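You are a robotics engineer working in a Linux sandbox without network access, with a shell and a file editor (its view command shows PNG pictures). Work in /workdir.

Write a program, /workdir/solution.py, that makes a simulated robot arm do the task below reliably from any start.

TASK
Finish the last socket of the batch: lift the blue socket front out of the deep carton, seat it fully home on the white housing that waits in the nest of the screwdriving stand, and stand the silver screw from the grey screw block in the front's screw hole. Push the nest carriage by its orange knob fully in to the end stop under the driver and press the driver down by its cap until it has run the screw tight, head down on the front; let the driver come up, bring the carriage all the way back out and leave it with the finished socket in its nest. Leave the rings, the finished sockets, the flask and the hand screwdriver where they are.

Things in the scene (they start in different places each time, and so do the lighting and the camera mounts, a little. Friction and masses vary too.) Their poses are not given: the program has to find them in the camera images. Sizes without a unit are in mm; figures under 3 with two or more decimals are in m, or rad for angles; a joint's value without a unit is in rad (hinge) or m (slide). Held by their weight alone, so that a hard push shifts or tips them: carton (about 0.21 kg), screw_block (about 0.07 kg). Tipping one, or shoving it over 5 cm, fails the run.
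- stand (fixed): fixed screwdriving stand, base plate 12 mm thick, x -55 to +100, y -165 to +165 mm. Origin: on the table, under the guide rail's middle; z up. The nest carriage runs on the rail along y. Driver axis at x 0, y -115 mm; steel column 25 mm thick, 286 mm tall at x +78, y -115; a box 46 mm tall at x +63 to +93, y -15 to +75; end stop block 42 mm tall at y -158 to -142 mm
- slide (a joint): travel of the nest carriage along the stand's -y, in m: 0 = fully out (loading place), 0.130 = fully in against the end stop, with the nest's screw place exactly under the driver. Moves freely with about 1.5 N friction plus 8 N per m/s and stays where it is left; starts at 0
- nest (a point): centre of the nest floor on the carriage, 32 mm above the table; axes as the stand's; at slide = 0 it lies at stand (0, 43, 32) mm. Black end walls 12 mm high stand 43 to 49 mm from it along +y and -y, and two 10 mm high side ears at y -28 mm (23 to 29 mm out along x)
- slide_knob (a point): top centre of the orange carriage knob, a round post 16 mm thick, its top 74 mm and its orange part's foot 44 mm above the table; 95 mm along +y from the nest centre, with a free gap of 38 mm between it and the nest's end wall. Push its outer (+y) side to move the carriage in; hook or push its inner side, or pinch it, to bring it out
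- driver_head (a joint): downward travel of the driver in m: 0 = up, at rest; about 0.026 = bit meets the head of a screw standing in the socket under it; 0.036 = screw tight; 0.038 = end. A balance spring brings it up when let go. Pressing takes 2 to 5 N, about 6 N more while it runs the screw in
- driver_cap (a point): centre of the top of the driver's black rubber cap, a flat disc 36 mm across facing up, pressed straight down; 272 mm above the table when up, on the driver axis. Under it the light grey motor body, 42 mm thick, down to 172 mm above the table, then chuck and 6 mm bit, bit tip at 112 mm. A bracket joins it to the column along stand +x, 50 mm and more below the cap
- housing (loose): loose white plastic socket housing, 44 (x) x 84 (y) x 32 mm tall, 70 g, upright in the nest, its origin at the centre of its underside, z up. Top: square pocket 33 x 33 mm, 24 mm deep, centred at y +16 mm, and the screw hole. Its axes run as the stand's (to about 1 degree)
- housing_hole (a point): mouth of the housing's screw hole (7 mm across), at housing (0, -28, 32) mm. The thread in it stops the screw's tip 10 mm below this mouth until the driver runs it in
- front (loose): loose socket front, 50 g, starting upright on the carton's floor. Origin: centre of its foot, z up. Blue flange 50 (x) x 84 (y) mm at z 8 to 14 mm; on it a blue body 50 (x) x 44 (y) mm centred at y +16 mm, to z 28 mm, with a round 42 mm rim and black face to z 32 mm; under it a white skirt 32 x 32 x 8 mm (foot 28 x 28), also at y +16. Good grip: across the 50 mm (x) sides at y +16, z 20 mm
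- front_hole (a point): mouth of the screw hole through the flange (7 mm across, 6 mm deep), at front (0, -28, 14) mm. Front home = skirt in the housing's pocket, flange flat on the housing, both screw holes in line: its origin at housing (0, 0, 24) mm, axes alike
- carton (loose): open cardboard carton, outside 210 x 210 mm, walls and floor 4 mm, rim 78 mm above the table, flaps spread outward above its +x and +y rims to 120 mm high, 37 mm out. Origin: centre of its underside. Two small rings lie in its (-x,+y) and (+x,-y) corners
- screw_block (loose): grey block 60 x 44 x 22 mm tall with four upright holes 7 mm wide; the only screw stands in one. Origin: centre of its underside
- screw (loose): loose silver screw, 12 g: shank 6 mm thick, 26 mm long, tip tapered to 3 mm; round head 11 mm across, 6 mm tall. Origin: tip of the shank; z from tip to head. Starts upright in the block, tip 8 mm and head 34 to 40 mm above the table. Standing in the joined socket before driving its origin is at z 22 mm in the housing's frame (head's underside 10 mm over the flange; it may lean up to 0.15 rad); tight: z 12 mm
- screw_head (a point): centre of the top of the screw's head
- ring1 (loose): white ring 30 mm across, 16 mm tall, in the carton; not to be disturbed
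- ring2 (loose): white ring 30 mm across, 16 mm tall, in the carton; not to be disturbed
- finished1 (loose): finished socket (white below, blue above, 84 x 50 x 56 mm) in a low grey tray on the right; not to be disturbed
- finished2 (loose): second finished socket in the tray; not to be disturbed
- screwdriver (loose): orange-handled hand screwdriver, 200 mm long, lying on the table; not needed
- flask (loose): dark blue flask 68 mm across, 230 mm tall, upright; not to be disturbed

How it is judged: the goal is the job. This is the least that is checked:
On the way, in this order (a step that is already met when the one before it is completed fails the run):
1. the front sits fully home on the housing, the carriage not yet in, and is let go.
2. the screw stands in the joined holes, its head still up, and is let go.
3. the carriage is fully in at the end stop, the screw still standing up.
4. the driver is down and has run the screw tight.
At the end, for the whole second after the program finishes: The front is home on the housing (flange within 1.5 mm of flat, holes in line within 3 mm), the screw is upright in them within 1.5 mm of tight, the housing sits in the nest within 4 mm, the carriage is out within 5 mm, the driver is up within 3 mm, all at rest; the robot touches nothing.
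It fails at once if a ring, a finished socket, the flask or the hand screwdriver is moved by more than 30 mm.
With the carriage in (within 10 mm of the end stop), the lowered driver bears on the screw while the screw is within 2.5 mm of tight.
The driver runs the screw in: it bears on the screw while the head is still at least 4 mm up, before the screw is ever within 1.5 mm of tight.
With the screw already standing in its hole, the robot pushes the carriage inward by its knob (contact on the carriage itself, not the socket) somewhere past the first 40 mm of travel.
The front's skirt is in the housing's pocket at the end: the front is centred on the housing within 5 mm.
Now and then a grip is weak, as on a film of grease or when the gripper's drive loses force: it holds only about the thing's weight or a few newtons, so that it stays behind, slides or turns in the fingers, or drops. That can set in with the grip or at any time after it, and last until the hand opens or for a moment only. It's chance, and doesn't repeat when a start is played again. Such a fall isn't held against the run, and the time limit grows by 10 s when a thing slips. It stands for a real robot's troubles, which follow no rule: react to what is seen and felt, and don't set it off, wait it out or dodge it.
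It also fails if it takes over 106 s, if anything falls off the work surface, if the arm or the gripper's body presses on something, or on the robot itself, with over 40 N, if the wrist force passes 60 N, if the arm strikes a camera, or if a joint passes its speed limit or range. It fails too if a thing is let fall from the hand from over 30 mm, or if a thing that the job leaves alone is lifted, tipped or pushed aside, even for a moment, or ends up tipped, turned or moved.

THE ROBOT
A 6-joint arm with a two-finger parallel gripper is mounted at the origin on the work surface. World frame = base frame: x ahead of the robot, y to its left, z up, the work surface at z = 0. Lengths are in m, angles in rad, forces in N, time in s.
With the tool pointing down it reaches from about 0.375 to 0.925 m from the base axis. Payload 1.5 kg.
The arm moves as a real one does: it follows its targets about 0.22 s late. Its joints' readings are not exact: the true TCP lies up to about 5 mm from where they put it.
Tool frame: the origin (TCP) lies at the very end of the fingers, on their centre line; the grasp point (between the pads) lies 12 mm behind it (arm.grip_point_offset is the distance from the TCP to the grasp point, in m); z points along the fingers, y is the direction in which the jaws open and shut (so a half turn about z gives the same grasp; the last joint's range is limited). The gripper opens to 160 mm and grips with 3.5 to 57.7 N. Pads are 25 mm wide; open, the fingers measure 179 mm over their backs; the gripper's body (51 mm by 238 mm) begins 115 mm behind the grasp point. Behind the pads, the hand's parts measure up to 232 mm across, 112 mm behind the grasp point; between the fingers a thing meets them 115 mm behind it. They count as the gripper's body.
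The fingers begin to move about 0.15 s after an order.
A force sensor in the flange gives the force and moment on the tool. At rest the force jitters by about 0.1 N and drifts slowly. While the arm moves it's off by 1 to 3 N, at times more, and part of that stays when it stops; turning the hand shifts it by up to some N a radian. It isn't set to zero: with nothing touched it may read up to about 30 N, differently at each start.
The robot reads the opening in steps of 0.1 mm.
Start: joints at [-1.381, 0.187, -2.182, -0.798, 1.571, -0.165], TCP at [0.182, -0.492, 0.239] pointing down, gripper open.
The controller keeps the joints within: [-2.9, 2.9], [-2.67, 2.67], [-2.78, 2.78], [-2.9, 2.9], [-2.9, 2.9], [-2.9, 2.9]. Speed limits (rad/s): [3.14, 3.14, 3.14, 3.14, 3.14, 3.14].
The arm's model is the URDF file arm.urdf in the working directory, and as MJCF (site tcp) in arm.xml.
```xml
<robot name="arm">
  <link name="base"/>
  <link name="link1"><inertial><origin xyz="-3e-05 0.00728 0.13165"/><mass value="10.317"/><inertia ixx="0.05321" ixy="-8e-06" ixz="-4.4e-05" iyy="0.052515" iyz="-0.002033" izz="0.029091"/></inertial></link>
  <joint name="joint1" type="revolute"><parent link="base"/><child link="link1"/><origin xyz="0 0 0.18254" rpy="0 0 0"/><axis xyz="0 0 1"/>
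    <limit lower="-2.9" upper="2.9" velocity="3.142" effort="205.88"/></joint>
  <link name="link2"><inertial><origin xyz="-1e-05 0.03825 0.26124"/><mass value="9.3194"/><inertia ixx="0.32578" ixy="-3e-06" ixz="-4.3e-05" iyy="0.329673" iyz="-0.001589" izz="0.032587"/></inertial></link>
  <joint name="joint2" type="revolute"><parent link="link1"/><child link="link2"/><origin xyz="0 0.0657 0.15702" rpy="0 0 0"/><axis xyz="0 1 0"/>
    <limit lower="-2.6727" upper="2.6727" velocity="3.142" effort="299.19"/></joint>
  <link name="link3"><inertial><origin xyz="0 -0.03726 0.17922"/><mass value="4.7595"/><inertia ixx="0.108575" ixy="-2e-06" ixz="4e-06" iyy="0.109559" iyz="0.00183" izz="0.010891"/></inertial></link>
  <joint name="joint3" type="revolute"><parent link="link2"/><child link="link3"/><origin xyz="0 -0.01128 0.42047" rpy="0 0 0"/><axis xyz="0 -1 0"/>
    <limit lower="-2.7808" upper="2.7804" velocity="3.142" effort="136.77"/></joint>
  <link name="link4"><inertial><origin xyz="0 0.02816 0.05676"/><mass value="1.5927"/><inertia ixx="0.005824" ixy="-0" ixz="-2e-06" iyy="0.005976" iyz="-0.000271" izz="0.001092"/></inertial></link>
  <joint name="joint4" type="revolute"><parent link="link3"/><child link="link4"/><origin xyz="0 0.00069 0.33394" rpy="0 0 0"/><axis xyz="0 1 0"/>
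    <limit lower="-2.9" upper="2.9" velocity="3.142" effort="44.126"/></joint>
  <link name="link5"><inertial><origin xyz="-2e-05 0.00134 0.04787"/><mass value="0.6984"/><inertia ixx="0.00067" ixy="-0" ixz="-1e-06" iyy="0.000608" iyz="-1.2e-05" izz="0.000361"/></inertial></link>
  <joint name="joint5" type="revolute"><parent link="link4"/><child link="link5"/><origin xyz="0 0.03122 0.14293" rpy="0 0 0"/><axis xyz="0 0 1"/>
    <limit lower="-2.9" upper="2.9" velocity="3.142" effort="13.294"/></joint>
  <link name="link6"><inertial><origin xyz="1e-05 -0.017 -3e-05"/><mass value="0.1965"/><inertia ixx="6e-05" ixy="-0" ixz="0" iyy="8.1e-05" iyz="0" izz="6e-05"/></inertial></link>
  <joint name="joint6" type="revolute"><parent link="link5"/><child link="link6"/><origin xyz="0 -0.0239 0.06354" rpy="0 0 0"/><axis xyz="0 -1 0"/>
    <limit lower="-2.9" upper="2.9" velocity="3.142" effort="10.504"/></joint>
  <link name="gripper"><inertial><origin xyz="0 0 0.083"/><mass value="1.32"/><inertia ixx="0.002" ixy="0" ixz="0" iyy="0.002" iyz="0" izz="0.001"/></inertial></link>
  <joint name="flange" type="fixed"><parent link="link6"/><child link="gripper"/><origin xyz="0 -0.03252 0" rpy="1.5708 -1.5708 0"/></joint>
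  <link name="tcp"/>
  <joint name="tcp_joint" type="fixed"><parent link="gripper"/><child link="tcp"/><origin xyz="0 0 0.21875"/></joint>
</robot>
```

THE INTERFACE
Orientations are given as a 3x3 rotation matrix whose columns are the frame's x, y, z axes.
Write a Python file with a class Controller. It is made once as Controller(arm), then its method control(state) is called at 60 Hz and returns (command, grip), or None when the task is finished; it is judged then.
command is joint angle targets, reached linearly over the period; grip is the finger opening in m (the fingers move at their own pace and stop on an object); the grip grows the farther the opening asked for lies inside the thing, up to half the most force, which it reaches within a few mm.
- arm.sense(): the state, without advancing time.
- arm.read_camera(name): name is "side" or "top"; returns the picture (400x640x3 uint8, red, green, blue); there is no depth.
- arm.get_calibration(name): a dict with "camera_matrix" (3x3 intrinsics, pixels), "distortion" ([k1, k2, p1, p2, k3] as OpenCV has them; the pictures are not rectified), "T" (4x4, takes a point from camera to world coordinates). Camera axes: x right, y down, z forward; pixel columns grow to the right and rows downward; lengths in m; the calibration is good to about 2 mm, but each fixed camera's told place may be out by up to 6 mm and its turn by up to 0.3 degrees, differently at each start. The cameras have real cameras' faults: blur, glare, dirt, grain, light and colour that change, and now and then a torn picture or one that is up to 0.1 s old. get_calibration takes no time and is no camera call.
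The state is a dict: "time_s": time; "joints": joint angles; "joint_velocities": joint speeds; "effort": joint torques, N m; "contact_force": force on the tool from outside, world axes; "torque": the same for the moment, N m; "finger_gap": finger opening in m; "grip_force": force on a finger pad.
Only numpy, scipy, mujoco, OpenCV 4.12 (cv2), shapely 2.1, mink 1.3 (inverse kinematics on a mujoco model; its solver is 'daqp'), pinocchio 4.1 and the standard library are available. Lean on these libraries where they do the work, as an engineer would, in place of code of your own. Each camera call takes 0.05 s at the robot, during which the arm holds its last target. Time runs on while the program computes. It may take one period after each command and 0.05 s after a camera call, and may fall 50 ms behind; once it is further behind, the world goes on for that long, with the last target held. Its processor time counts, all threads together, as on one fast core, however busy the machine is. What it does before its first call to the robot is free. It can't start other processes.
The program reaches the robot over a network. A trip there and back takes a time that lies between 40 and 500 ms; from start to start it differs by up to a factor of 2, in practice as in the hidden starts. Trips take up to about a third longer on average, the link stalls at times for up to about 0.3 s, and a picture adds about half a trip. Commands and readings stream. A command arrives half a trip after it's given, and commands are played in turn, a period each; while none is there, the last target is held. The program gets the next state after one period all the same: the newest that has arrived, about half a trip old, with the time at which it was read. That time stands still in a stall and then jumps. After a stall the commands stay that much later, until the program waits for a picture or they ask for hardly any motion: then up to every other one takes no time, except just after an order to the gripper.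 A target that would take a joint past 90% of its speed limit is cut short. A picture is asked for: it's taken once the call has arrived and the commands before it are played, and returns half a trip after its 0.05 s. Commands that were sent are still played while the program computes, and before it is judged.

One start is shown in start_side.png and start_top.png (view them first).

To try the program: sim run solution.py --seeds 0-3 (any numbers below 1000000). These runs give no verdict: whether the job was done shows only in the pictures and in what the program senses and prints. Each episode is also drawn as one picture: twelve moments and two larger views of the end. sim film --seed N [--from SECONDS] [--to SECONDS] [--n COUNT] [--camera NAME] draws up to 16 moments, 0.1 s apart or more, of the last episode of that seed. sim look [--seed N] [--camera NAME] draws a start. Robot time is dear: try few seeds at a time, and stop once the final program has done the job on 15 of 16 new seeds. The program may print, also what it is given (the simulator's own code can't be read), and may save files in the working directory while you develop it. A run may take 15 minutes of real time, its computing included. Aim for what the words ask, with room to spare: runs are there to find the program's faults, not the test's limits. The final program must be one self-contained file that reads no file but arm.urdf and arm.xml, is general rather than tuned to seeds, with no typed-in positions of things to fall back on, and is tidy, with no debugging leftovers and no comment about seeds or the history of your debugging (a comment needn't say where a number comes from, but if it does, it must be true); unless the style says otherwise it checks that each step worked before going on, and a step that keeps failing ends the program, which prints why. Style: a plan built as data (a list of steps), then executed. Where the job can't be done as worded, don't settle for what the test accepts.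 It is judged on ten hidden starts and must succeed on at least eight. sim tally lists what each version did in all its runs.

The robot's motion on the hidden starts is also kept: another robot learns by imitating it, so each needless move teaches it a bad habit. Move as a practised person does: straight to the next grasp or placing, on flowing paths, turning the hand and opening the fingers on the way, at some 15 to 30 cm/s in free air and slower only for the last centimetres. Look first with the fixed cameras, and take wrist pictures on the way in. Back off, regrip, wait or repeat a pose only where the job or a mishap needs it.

```bash
cd /workdir; ls -la; cat arm.xml; sim --help; nproc
```

View /workdir/start_side.png

View /workdir/start_top.png

```text
total 692
drwxr-xr-x  3 agent agent   4096 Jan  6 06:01 .
drwxr-xr-x 23 root  root    4096 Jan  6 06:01 ..
-rw-r--r--  1 agent agent   3054 Jan  1  1970 arm.urdf
-rw-r--r--  1 agent agent   2090 Jan  1  1970 arm.xml
drwxr-xr-x  2 agent agent   4096 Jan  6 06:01 pics
-rw-r--r--  1 agent agent 387940 Jan  1  1970 start_side.png
-rw-r--r--  1 agent agent 296885 Jan  1  1970 start_top.png
<mujoco model="arm">
  <compiler angle="radian" eulerseq="XYZ"/>
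  <worldbody>
    <body name="link1" pos="0 0 0.18254" euler="0 0 0">
      <joint name="joint1" axis="0 0 1" range="-2.9 2.9" armature="4.97"/>
      <inertial pos="-3e-05 0.00728 0.13165" mass="10.317" fullinertia="0.05321 0.052515 0.029091 -8e-06 -4.4e-05 -0.002033"/>
      <body name="link2" pos="0 0.0657 0.15702" euler="0 0 0">
        <joint name="joint2" axis="0 1 0" range="-2.6727 2.6727" armature="8.31"/>
        <inertial pos="-1e-05 0.03825 0.26124" mass="9.3194" fullinertia="0.32578 0.329673 0.032587 -3e-06 -4.3e-05 -0.001589"/>
        <body name="link3" pos="0 -0.01128 0.42047" euler="0 0 0">
          <joint name="joint3" axis="0 -1 0" range="-2.7808 2.7804" armature="2.73"/>
          <inertial pos="0 -0.03726 0.17922" mass="4.7595" fullinertia="0.108575 0.109559 0.010891 -2e-06 4e-06 0.00183"/>
          <body name="link4" pos="0 0.00069 0.33394" euler="0 0 0">
            <joint name="joint4" axis="0 1 0" range="-2.9 2.9" armature="0.348"/>
            <inertial pos="0 0.02816 0.05676" mass="1.5927" fullinertia="0.005824 0.005976 0.001092 -0 -2e-06 -0.000271"/>
            <body name="link5" pos="0 0.03122 0.14293" euler="0 0 0">
              <joint name="joint5" axis="0 0 1" range="-2.9 2.9" armature="0.0732"/>
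              <inertial pos="-2e-05 0.00134 0.04787" mass="0.6984" fullinertia="0.00067 0.000608 0.000361 -0 -1e-06 -1.2e-05"/>
              <body name="link6" pos="0 -0.0239 0.06354" euler="0 0 0">
                <joint name="joint6" axis="0 -1 0" range="-2.9 2.9" armature="0.0437"/>
                <inertial pos="1e-05 -0.017 -3e-05" mass="0.1965" fullinertia="6e-05 8.1e-05 6e-05 -0 0 0"/>
                <body name="gripper" pos="0 -0.03252 0" euler="1.5708 -1.5708 0">
                  <inertial pos="0 0 0.083" mass="1.32" diaginertia="0.002 0.002 0.001"/>
                  <site name="tcp" pos="0 0 0.21875"/>
                </body>
              </body>
            </body>
          </body>
        </body>
      </body>
    </body>
  </worldbody>
</mujoco>usage: sim [-h] {run,look,film,tally} ...

positional arguments:
  {run,look,film,tally}

options:
  -h, --help            show this help message and exit
4
```

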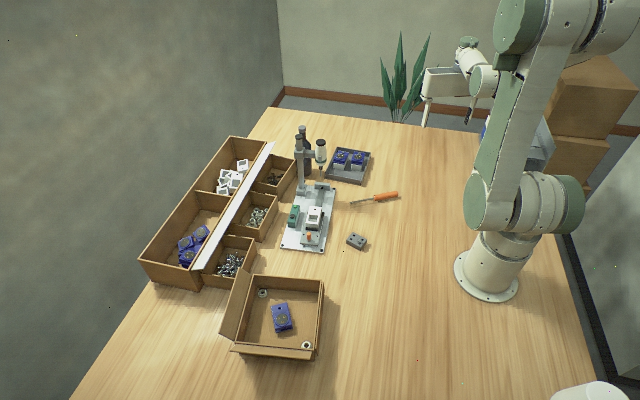

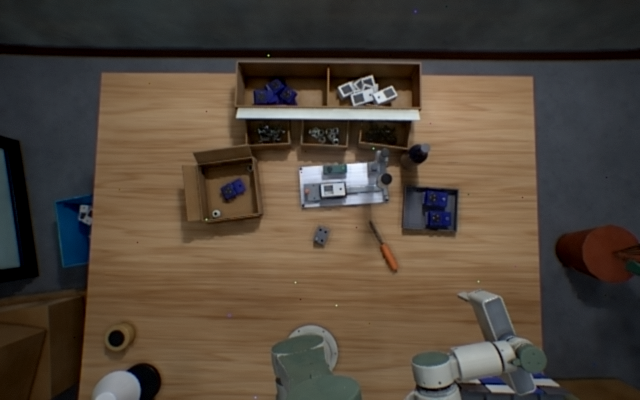

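```bash
cd /workdir; for c in run look film tally; do sim $c --help; done; ls pics; python -c "import sys;print(sys.version)"; pip list 2>/dev/null
```

```bash
cd /workdir; python -c "
import cv2
a=cv2.imread('start_side.png');b=cv2.imread('start_top.png')
cv2.imwrite('/tmp/a.png',cv2.resize(a[110:370,200:420],None,fx=5,fy=5,interpolation=cv2.INTER_CUBIC))
cv2.imwrite('/tmp/b.png',cv2.resize(b[130:280,170:470],None,fx=5,fy=5,interpolation=cv2.INTER_CUBIC))"
```

View /tmp/a.png

View /tmp/b.png

```text
usage: sim run [-h] [--seeds SEEDS] [--film] program

positional arguments:
  program

options:
  -h, --help     show this help message and exit
  --seeds SEEDS
  --film
usage: sim look [-h] [--seed SEED] [--camera CAMERA]

options:
  -h, --help       show this help message and exit
  --seed SEED
  --camera CAMERA
usage: sim film [-h] [--seed SEED] [--from START] [--to STOP] [--n N]
                [--camera CAMERA]

options:
  -h, --help       show this help message and exit
  --seed SEED
  --from START
  --to STOP
  --n N
  --camera CAMERA
usage: sim tally [-h] [program]

positional arguments:
  program

options:
  -h, --help  show this help message and exit
3.13.15 (main, Aug  5 2026, 12:25:43) [GCC 15.3.0]
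```

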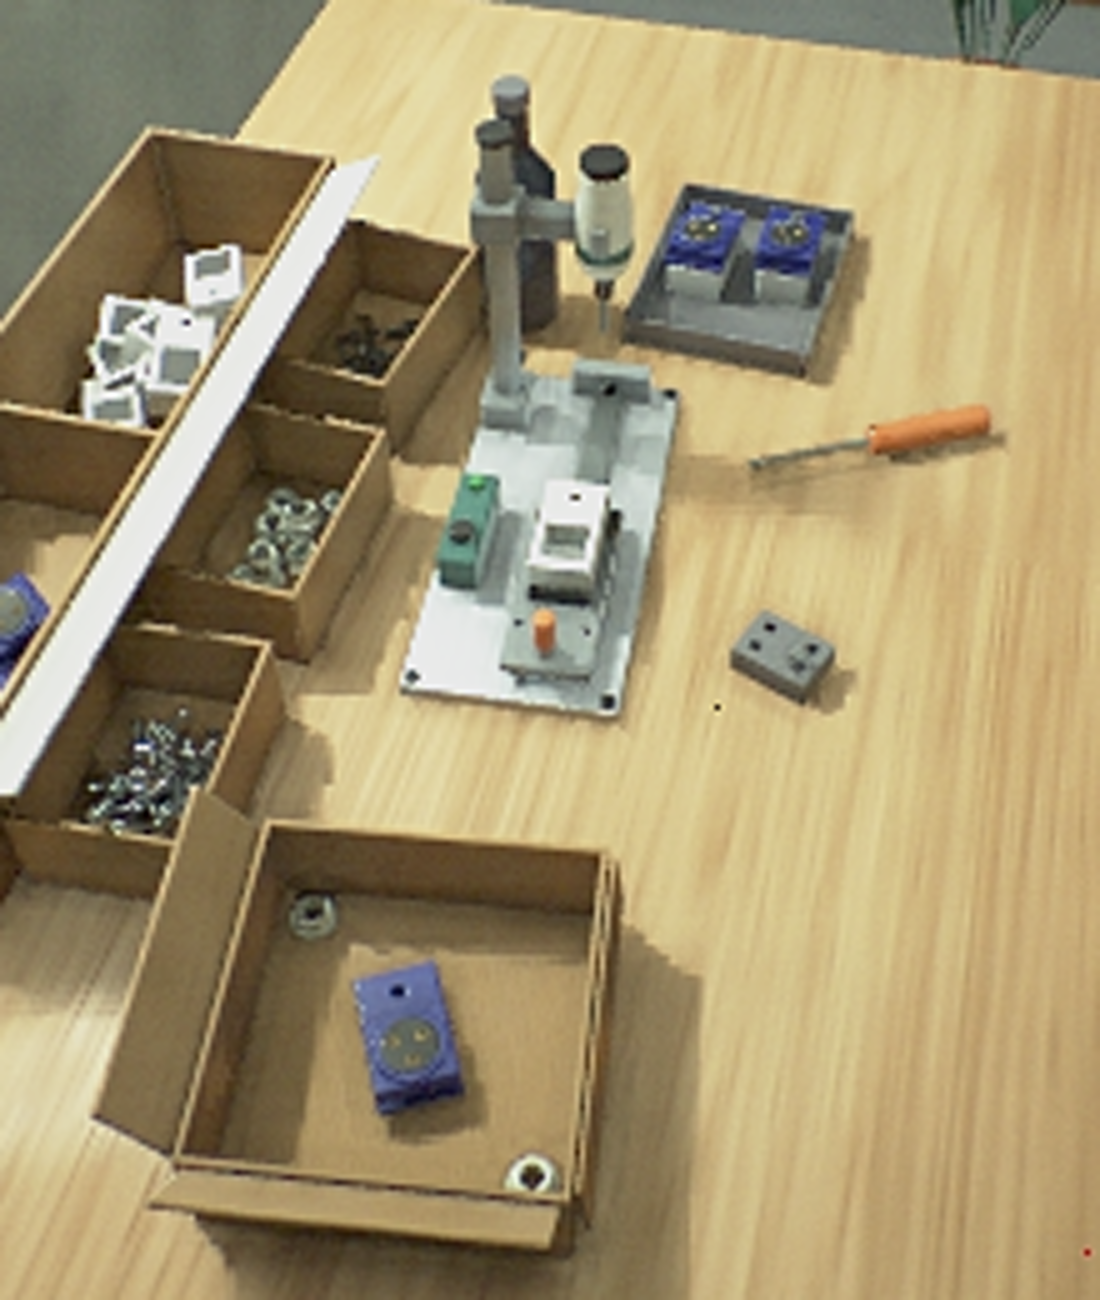

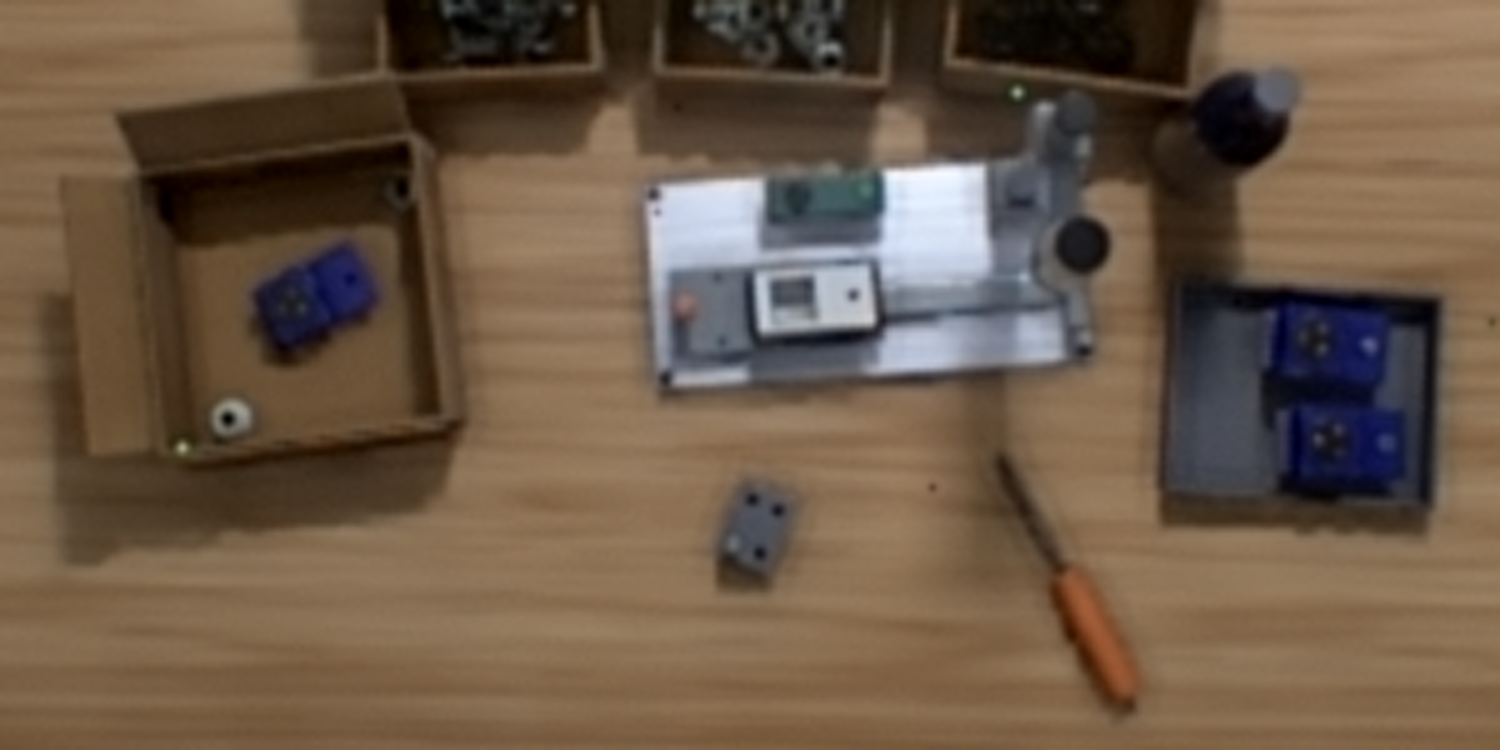

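```bash
cd /workdir; mkdir -p dev data; cat > dev/grab.py <<'E'
import numpy as np, pickle, os, time
class Controller:
    def __init__(s, arm):
        s.arm=arm
        d={'cal':{n:arm.get_calibration(n) for n in ('top','side')},'top':[],'side':[]}
        d['s0']=arm.sense()
        for i in range(3):
            for n in ('top','side'):
                d[n].append(arm.read_camera(n)); print(n, arm.sense()['time_s'])
        k=len(os.listdir('data'))
        pickle.dump(d,open('data/g%d_%d.pkl'%(time.time()*1000,os.getpid()),'wb'))
        print(d['cal'],d['s0'],[a for a in dir(arm) if not a.startswith('_')])
    def control(s,st): return None
E
time sim run dev/grab.py --seeds 0-1; ls data pics; sim look --seed 0; sim look --seed 0 --camera x
```

```text
seed 0: ran (3.16 s)
  peaks (forces smoothed over 0.04 s; joint_speed as a share of its limit): {'wrist_N': 0.03, 'joint_speed': 0.0}
  printed:
    top 0.2167
    side 0.5333
    top 0.8333
    side 1.1583
    top 1.4583
    side 1.7667
    {'top': {'camera_matrix': array([[355.35555556,   0.        , 319.5       ],
           [  0.        , 355.35555556, 199.5       ],
           [  0.        ,   0.        ,   1.        ]]), 'distortion': array([-0.05,  0.06,  0.  ,  0.  ,  0.  ]), 'T': array([[-0.00735038, -0.99662524,  0.08175633,  0.46827141],
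           [-0.99997082,  0.0071555 , -0.00267631, -0.05098671],
           [ 0.00208227, -0.08177362, -0.99664875,  1.30864654],
           [ 0.        ,  0.        ,  0.        ,  1.        ]])}, 'side': {'camera_matrix': array([[343.75555556,   0.        , 319.5       ],
           [  0.        , 343.75555556, 199.5       ],
           [  0.        ,   0.        ,   1.        ]]), 'distortion': array([-0.,  0.,  0.,  0.,  0.]), 'T': array([[-0.96673375, -0.18989557,  0.17136375,  0.36602289],
           [-0.2553677 ,  0.67829252, -0.68898955,  0.73504868],
           [ 0.01460132, -0.70983021, -0.70422146,  0.97390109],
           [ 0.        ,  0.        ,  0.        ,  1.        ]])}} {'time_s': 0.0, 'joints': array([-1.38120603,  0.1925034 , -2.18157051, -0.7918968 ,  1.57078742,
           -0.16521011]), 'joint_velocities': array([ 0.00149698, -0.00080596, -0.00301366, -0.0013348 , -0.00278469,
           -0.00032578]), 'effort': array([-8.52672563e-02, -3.19139892e+01,  2.16574399e+01, -4.99875359e+00,
           -5.69077047e-03,  1.19024919e-02]), 'contact_force': array([  4.18622552,   7.68423461, -12.84802001]), 'torque': array([ 0.25040627, -0.01925615,  0.07089709]), 'grip_force': 0.0, 'finger_gap': 0.16002} ['IKError', 'get_calibration', 'grip_point_offset', 'read_camera', 'sense']
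seed 1: ran (2.88 s)
  peaks (forces smoothed over 0.04 s; joint_speed as a share of its limit): {'wrist_N': 0.03, 'joint_speed': 0.0}
  printed:
    top 0.1917
    side 0.4417
    top 0.725
    side 0.9917
    top 1.2583
    side 1.4667
    {'top': {'camera_matrix': array([[355.35555556,   0.        , 319.5       ],
           [  0.        , 355.35555556, 199.5       ],
           [  0.        ,   0.        ,   1.        ]]), 'distortion': array([-0.05,  0.06,  0.  ,  0.  ,  0.  ]), 'T': array([[-2.01198932e-02, -9.95604810e-01,  9.14672170e-02,
             4.50765392e-01],
           [-9.99794249e-01,  2.02714005e-02,  7.27585664e-04,
            -4.04141572e-02],
           [-2.57855637e-03, -9.14337586e-02, -9.95807822e-01,
             1.32970594e+00],
           [ 0.00000000e+00,  0.00000000e+00,  0.00000000e+00,
             1.00000000e+00]])}, 'side': {'camera_matrix': array([[343.75555556,   0.        , 319.5       ],
           [  0.        , 343.75555556, 199.5       ],
           [  0.        ,   0.        ,   1.        ]]), 'distortion': array([-0.,  0.,  0.,  0.,  0.]), 'T': array([[-0.97488805, -0.14710972,  0.16718858,  0.36558958],
           [-0.22217506,  0.69378997, -0.68505015,  0.74937759],
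           [-0.01521623, -0.70499234, -0.70905167,  0.98831944],
           [ 0.        ,  0.        ,  0.        ,  1.        ]])}} {'time_s': 0.0, 'joints': array([-1.38120103,  0.19250798, -2.18157748, -0.79190178,  1.57078883,
           -0.16519689]), 'joint_velocities': array([-0.00075885,  0.00078425, -0.00253253, -0.0001129 ,  0.00349259,
            0.00252056]), 'effort': array([-7.87877706e-02, -3.19531706e+01,  2.16722283e+01, -4.99431625e+00,
            2.73272466e-02,  2.77754597e-02]), 'contact_force': array([ 1.04438365, -7.58348571, -3.31999359]), 'torque': array([0.02327074, 0.0029909 , 0.01284801]), 'grip_force': 0.0, 'finger_gap': 0.16002} ['IKError', 'get_calibration', 'grip_point_offset', 'read_camera', 'sense']
2 run
data:
g1799215312067_962.pkl
g1799215312262_961.pkl

pics:
picture: /workdir/pics/look_1.png

real	0m10.746s
user	0m0.038s
sys	0m0.013s
refused: cameras: side, top
```

```bash
cd /workdir; rm data/*; cat > dev/grab.py <<'E'
import numpy as np, pickle, os, time
class Controller:
    def __init__(s, arm):
        d={'cal':{n:arm.get_calibration(n) for n in ('top','side')},'top':[],'side':[]}
        d['s0']=arm.sense()
        for i in range(3):
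            for n in ('top','side'):
                d[n].append(arm.read_camera(n))
        f='data/g%d_%d.pkl'%(time.time()*1000,os.getpid())
        pickle.dump(d,open(f,'wb'))
        print('FILE',f, arm.sense()['time_s'])
    def control(s,st): return None
E
cat > dev/ren.py <<'E'
import sys,re,os
seed=None
for l in sys.stdin:
    print(l,end='')
    m=re.match(r'seed (\d+)',l)
    if m: seed=int(m[1])
    m=re.search(r'FILE (\S+)',l)
    if m and os.path.exists(m[1]): os.rename(m[1],'data/%s%d.pkl'%(os.path.basename(m[1])[0],seed))
E
time sim run dev/grab.py --seeds 0-19 | python dev/ren.py | grep FILE; ls data pics
```

View /workdir/pics/look_1.png

```text
    FILE data/g1799215327235_1640.pkl 1.7667
    FILE data/g1799215326892_1648.pkl 1.4667
    FILE data/g1799215332438_1644.pkl 1.6583
    FILE data/g1799215333002_1647.pkl 1.7
    FILE data/g1799215336797_1656.pkl 1.4167
    FILE data/g1799215337790_1680.pkl 1.5083
    FILE data/g1799215341669_2352.pkl 1.4667
    FILE data/g1799215342440_2424.pkl 1.4917
    FILE data/g1799215346196_2921.pkl 1.4917
    FILE data/g1799215347400_3091.pkl 1.3333
    FILE data/g1799215351854_3553.pkl 1.5
    FILE data/g1799215351765_3668.pkl 1.2417
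    FILE data/g1799215356424_4113.pkl 1.7417
    FILE data/g1799215357614_4289.pkl 1.2333
    FILE data/g1799215362520_4784.pkl 1.7583
    FILE data/g1799215361434_4787.pkl 1.2167
    FILE data/g1799215365836_5314.pkl 1.3167
    FILE data/g1799215367389_5454.pkl 1.6167
    FILE data/g1799215370748_5937.pkl 1.8833
    FILE data/g1799215371161_6121.pkl 1.35
data:
g0.pkl
g1.pkl
g10.pkl
g11.pkl
g12.pkl
g13.pkl
g14.pkl
g15.pkl
g16.pkl
g17.pkl
g18.pkl
g19.pkl
g2.pkl
g3.pkl
g4.pkl
g5.pkl
g6.pkl
g7.pkl
g8.pkl
g9.pkl

pics:
look_1.png

real	0m48.371s
user	0m0.075s
sys	0m0.012s
```

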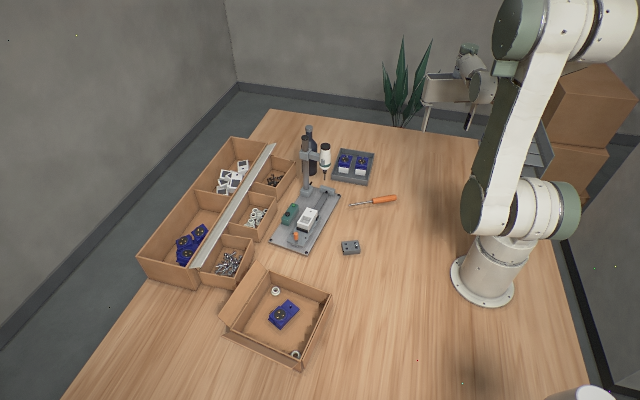

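```bash
cd /workdir; cat > dev/sheet.py <<'E'
import pickle,cv2,numpy as np
D=[pickle.load(open(f'data/g{i}.pkl','rb')) for i in range(20)]
def sheet(n,sl,f,cols,idx,out):
    ims=[]
    for i in idx:
        im=cv2.resize(D[i][n][0][sl][...,::-1],None,fx=f,fy=f,interpolation=cv2.INTER_CUBIC)
        cv2.putText(im,str(i),(5,20),0,.7,(255,255,255),2);ims.append(im)
    cv2.imwrite(out,np.vstack([np.hstack(ims[k:k+cols]) for k in range(0,len(ims),cols)]))
sheet('top',np.s_[110:280,160:480],1.5,4,range(20),'/tmp/t.png')
sheet('side',np.s_[110:390,190:430],1.5,5,range(20),'/tmp/s.png')
for d in D: print(d['cal']['top']['T'][:3,3].round(3),d['cal']['side']['T'][:3,3].round(3),d['cal']['top']['camera_matrix'][0,0],d['cal']['side']['distortion'])
E
python dev/sheet.py
```

View /tmp/t.png

View /tmp/s.png

```text
[ 0.468 -0.051  1.309] [0.366 0.735 0.974] 355.35555555555555 [-0.  0.  0.  0.  0.]
[ 0.451 -0.04   1.33 ] [0.366 0.749 0.988] 355.35555555555555 [-0.  0.  0.  0.  0.]
[ 0.462 -0.023  1.335] [0.362 0.753 1.01 ] 355.35555555555555 [-0.  0.  0.  0.  0.]
[ 0.475 -0.04   1.336] [0.346 0.759 0.975] 355.35555555555555 [-0.  0.  0.  0.  0.]
[ 0.452 -0.054  1.333] [0.381 0.722 1.003] 355.35555555555555 [-0.  0.  0.  0.  0.]
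[ 0.461 -0.029  1.321] [0.349 0.746 0.994] 355.35555555555555 [-0.  0.  0.  0.  0.]
[ 0.488 -0.055  1.323] [0.366 0.736 0.987] 355.35555555555555 [-0.  0.  0.  0.  0.]
[ 0.448 -0.05   1.314] [0.348 0.731 0.994] 355.35555555555555 [-0.  0.  0.  0.  0.]
[ 0.483 -0.032  1.326] [0.381 0.737 1.013] 355.35555555555555 [-0.  0.  0.  0.  0.]
[ 0.461 -0.041  1.334] [0.379 0.752 0.997] 355.35555555555555 [-0.  0.  0.  0.  0.]
[ 0.488 -0.05   1.34 ] [0.383 0.754 1.013] 355.35555555555555 [-0.  0.  0.  0.  0.]
[ 0.458 -0.049  1.34 ] [0.373 0.733 1.016] 355.35555555555555 [-0.  0.  0.  0.  0.]
[ 0.47  -0.034  1.323] [0.349 0.754 1.006] 355.35555555555555 [-0.  0.  0.  0.  0.]
[ 0.485 -0.043  1.336] [0.353 0.742 1.004] 355.35555555555555 [-0.  0.  0.  0.  0.]
[ 0.482 -0.041  1.327] [0.357 0.732 0.992] 355.35555555555555 [-0.  0.  0.  0.  0.]
[ 0.458 -0.036  1.335] [0.361 0.747 1.004] 355.35555555555555 [-0.  0.  0.  0.  0.]
[ 0.462 -0.063  1.332] [0.383 0.724 0.98 ] 355.35555555555555 [-0.  0.  0.  0.  0.]
[ 0.489 -0.029  1.32 ] [0.361 0.727 0.977] 355.35555555555555 [-0.  0.  0.  0.  0.]
[ 0.471 -0.058  1.333] [0.354 0.745 1.008] 355.35555555555555 [-0.  0.  0.  0.  0.]
[ 0.484 -0.048  1.329] [0.364 0.735 0.999] 355.35555555555555 [-0.  0.  0.  0.  0.]
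```

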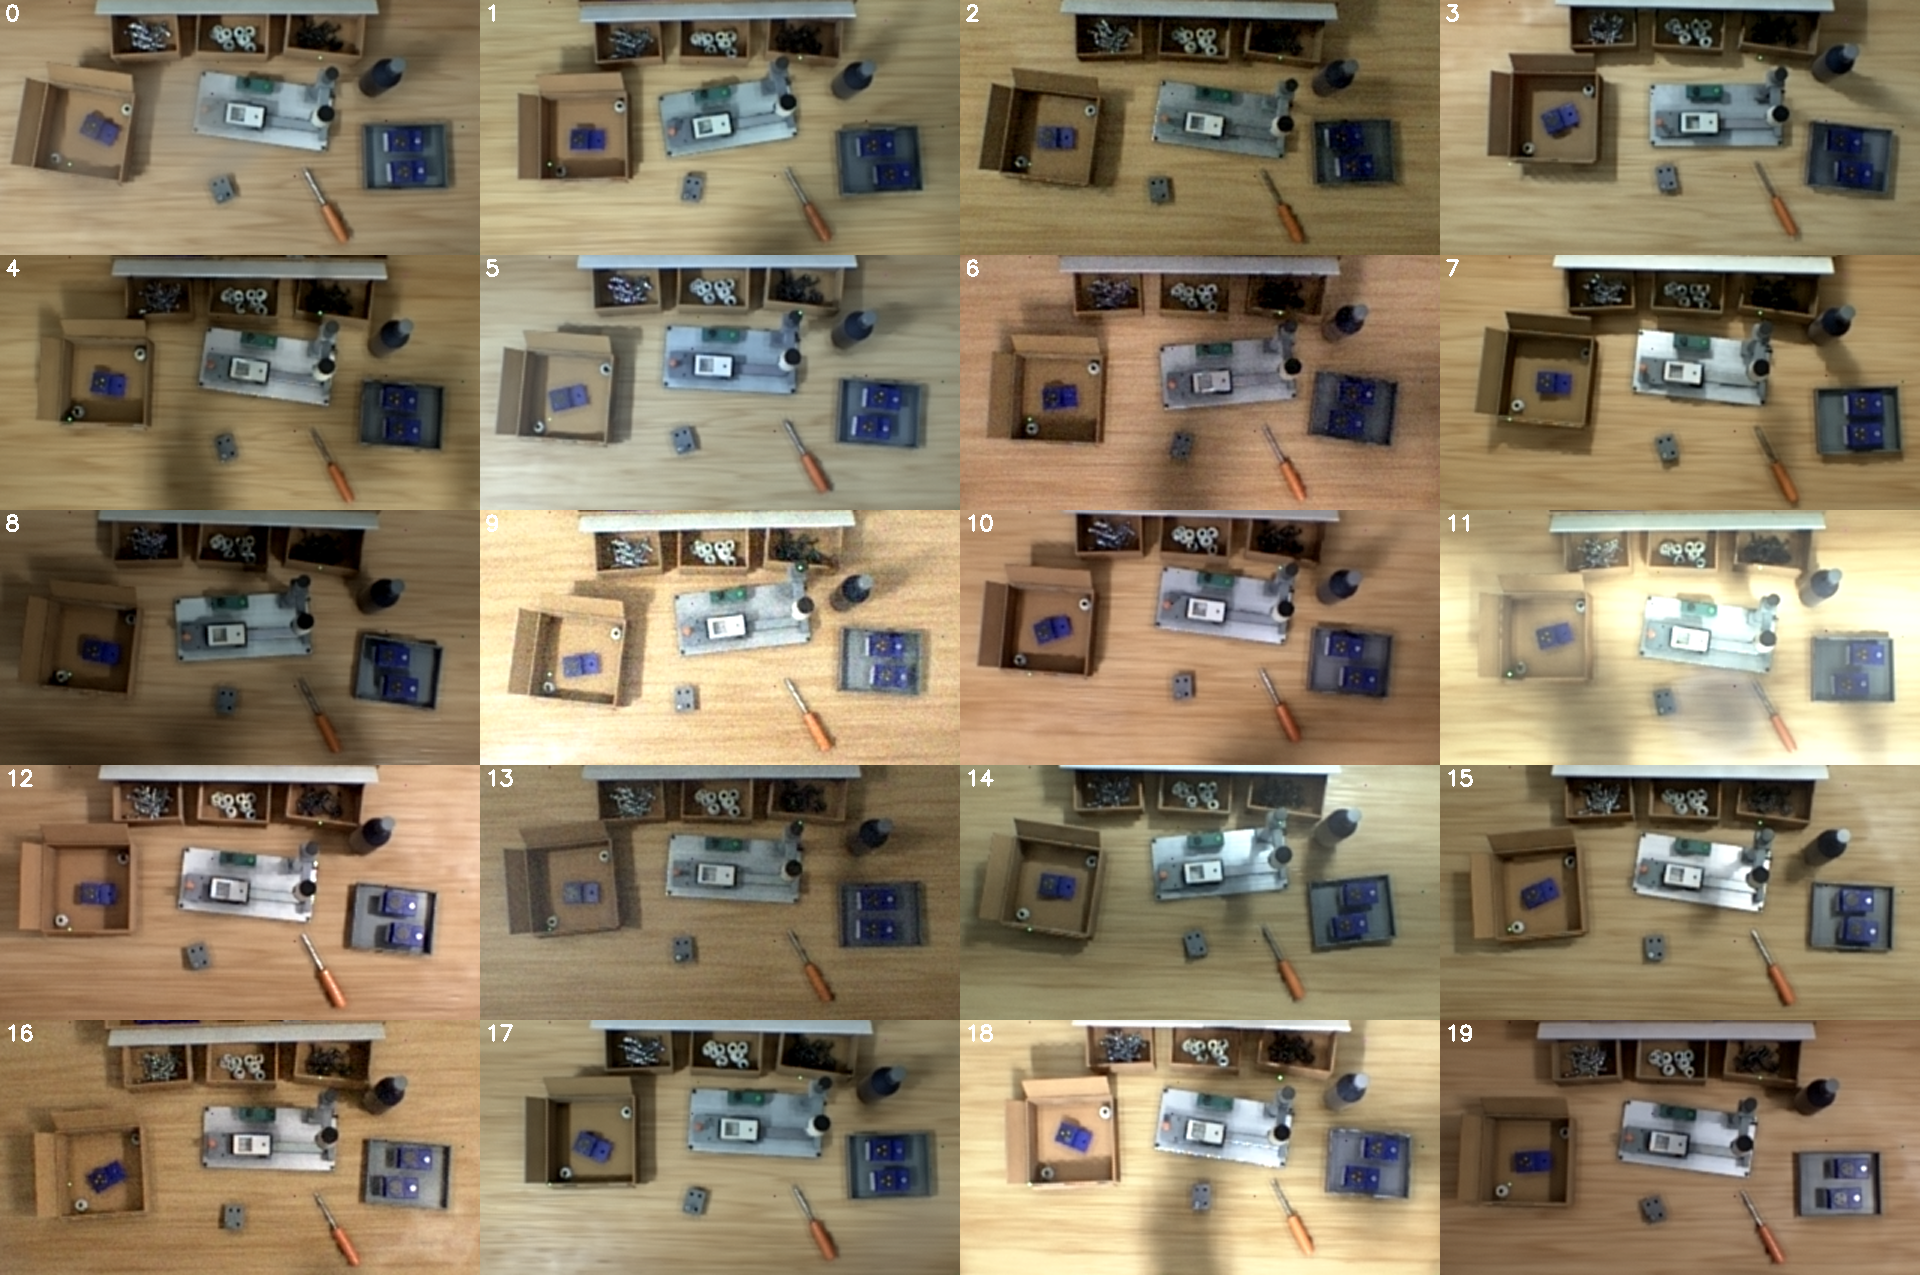

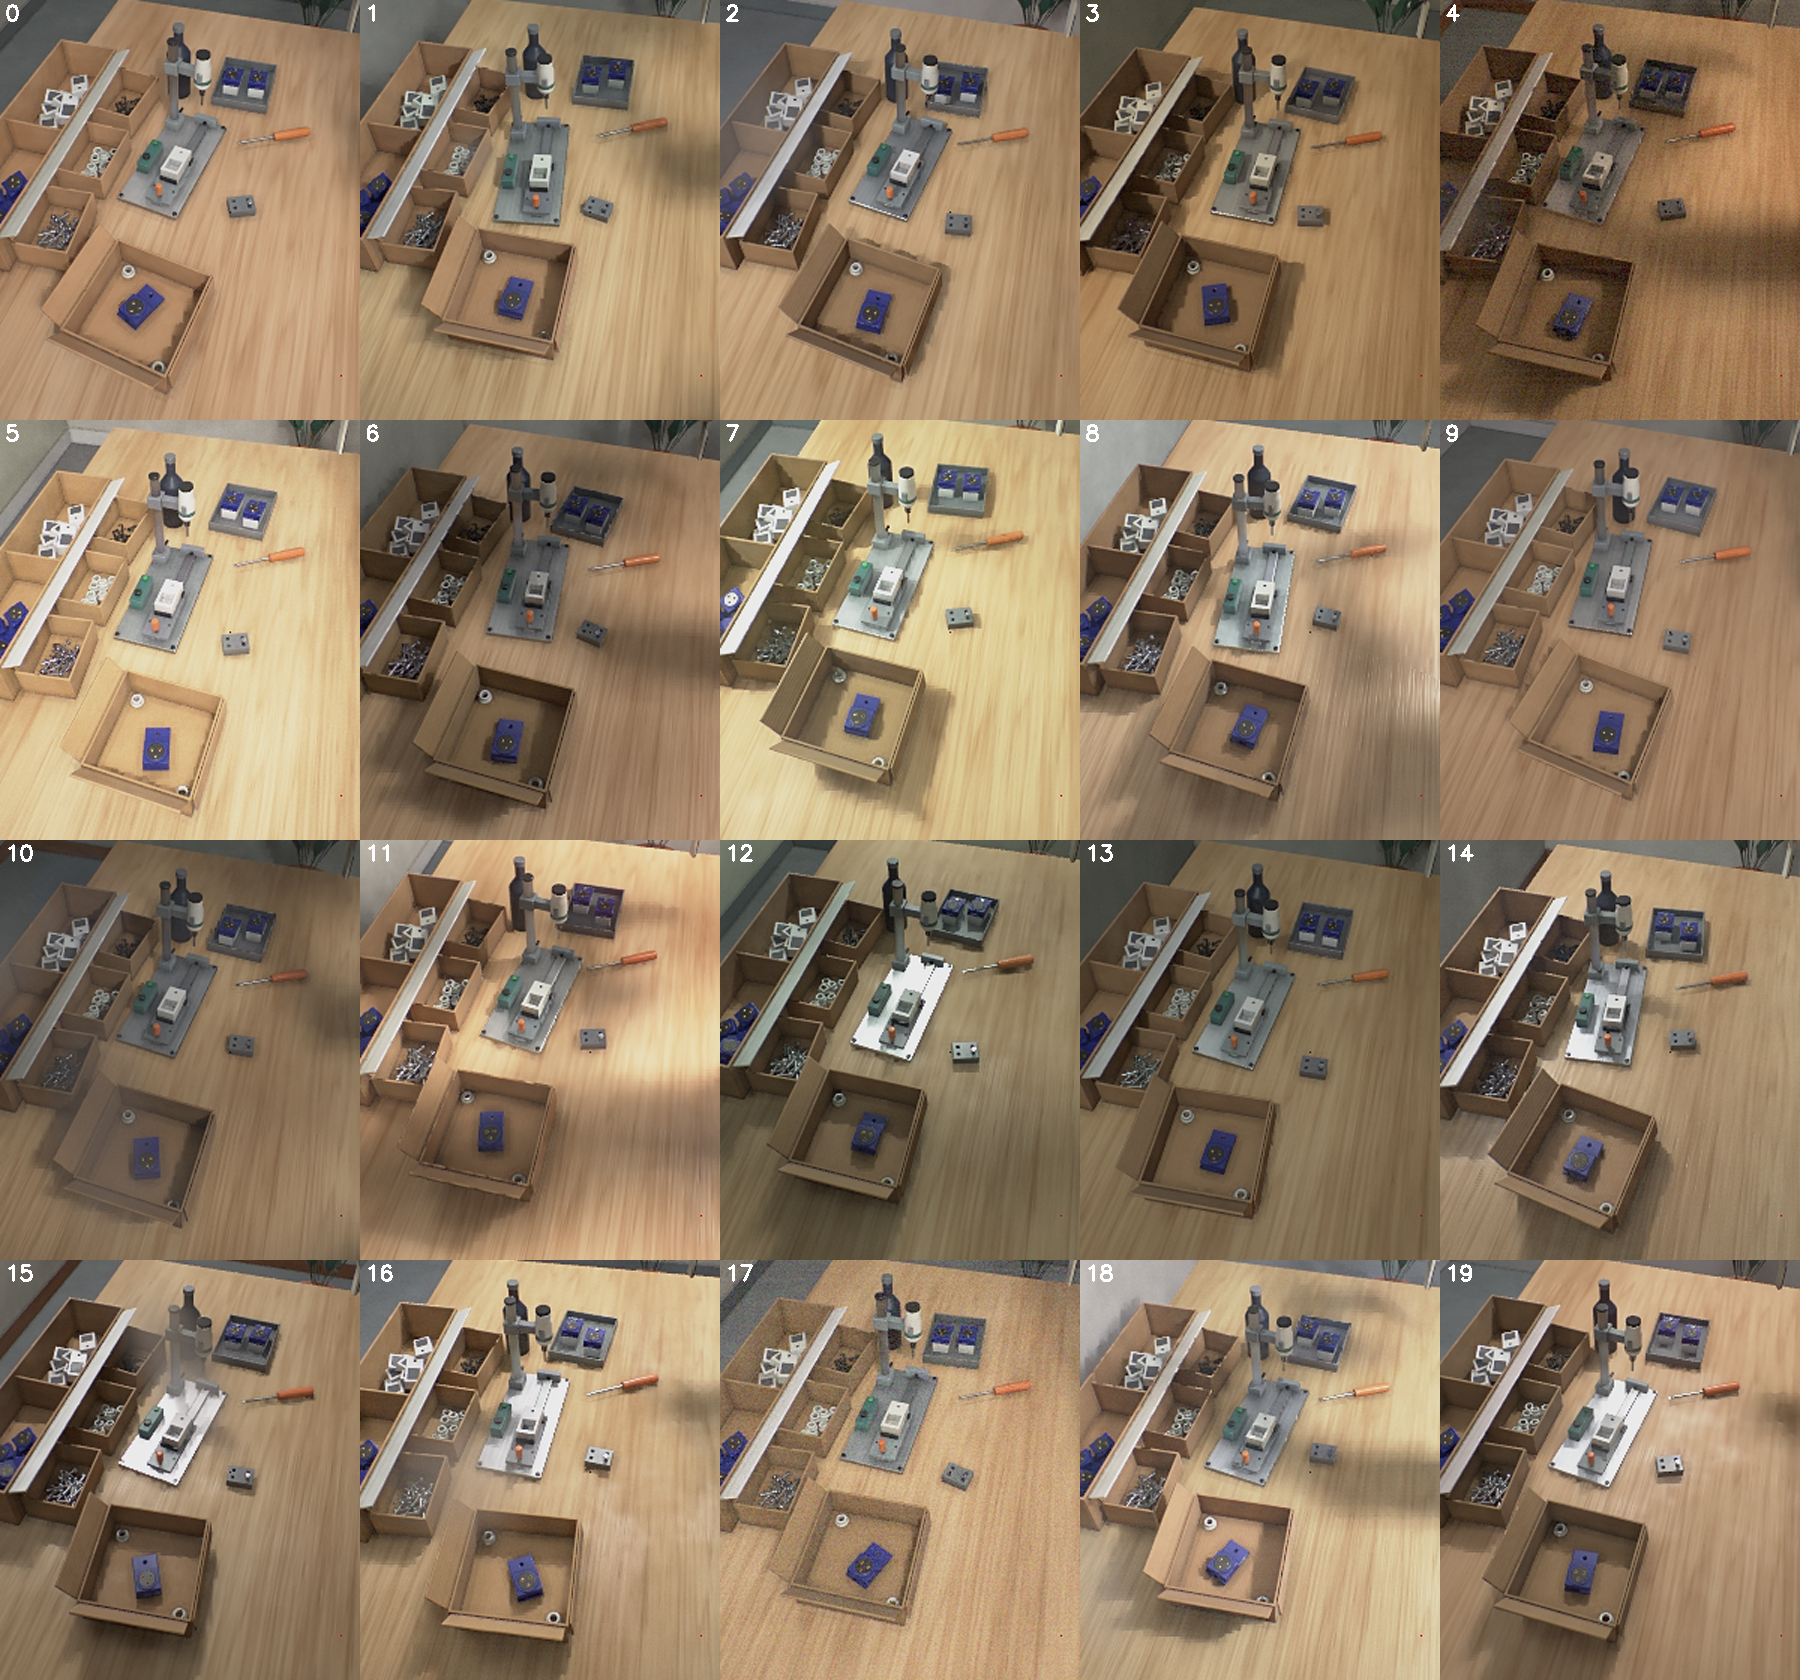

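```bash
cd /workdir; cat > dev/z.py <<'E'
import pickle,cv2,numpy as np
def L(i): return pickle.load(open(f'data/g{i}.pkl','rb'))
rows=[]
for i in (3,5):
    d=L(i)
    a=np.mean(d['side'],0).astype(np.uint8)[180:270,260:380,::-1]
    b=np.mean(d['top'],0).astype(np.uint8)[155:245,275:395,::-1]
    rows.append(np.hstack([cv2.resize(x,None,fx=8,fy=8,interpolation=cv2.INTER_NEAREST) for x in (a,b)]))
cv2.imwrite('/tmp/a.png',np.vstack(rows))
for i in range(20):
    d=L(i); print(i,[[round(float(np.std(d[n][k][150:300,200:400].astype(float)-d[n][k+1][150:300,200:400])),1) for k in (0,1)] for n in ('top','side')], [np.round(cv2.phaseCorrelate(d[n][0][...,1].astype(float),d[n][2][...,1].astype(float))[0],2) for n in ('top','side')])
E
python dev/z.py
```

View /tmp/a.png

```text
0 [[1.1, 1.1], [3.5, 3.5]] [array([0.01, 0.  ]), array([-0., -0.])]
1 [[1.4, 1.3], [4.2, 1.5]] [array([ 0., -0.]), array([0., 0.])]
2 [[4.3, 5.7], [6.2, 6.2]] [array([0.01, 0.01]), array([-0.01, -0.  ])]
3 [[1.7, 1.8], [2.2, 2.2]] [array([-0.  , -0.01]), array([ 0.01, -0.01])]
4 [[5.7, 5.7], [8.7, 8.9]] [array([0.01, 0.01]), array([-0.01, -0.02])]
5 [[1.3, 1.0], [2.6, 2.6]] [array([0.01, 0.  ]), array([0.01, 0.  ])]
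6 [[7.4, 6.1], [5.7, 4.0]] [array([ 0.  , -0.02]), array([-0.01, -0.  ])]
7 [[1.4, 1.1], [3.8, 4.8]] [array([-0.  , -0.01]), array([ 0.  , -0.01])]
8 [[9.3, 2.9], [5.2, 2.0]] [array([0.01, 0.  ]), array([-0., -0.])]
9 [[7.1, 7.1], [2.1, 2.8]] [array([0.01, 0.01]), array([-0.01, -0.01])]
10 [[2.3, 1.6], [7.4, 7.0]] [array([0.01, 0.  ]), array([0.  , 0.03])]
11 [[41.8, 42.1], [23.2, 30.9]] [array([-0.01, -0.01]), array([-0.01,  0.01])]
12 [[1.7, 1.7], [7.4, 5.6]] [array([0.01, 0.02]), array([ 0., -0.])]
13 [[4.1, 4.0], [1.5, 5.3]] [array([-0., -0.]), array([0., 0.])]
14 [[11.0, 11.1], [2.6, 2.6]] [array([ 0.01, -0.01]), array([0.01, 0.  ])]
15 [[1.4, 1.7], [6.1, 4.7]] [array([ 0.01, -0.  ]), array([-0.  ,  0.01])]
16 [[4.4, 4.3], [7.1, 3.1]] [array([ 0., -0.]), array([-0.02,  0.  ])]
17 [[8.8, 8.6], [10.1, 10.8]] [array([0., 0.]), array([0., 0.])]
18 [[1.5, 1.5], [8.7, 7.0]] [array([ 0., -0.]), array([0.  , 0.01])]
19 [[1.4, 1.4], [1.2, 3.4]] [array([0.  , 0.01]), array([-0.,  0.])]
```

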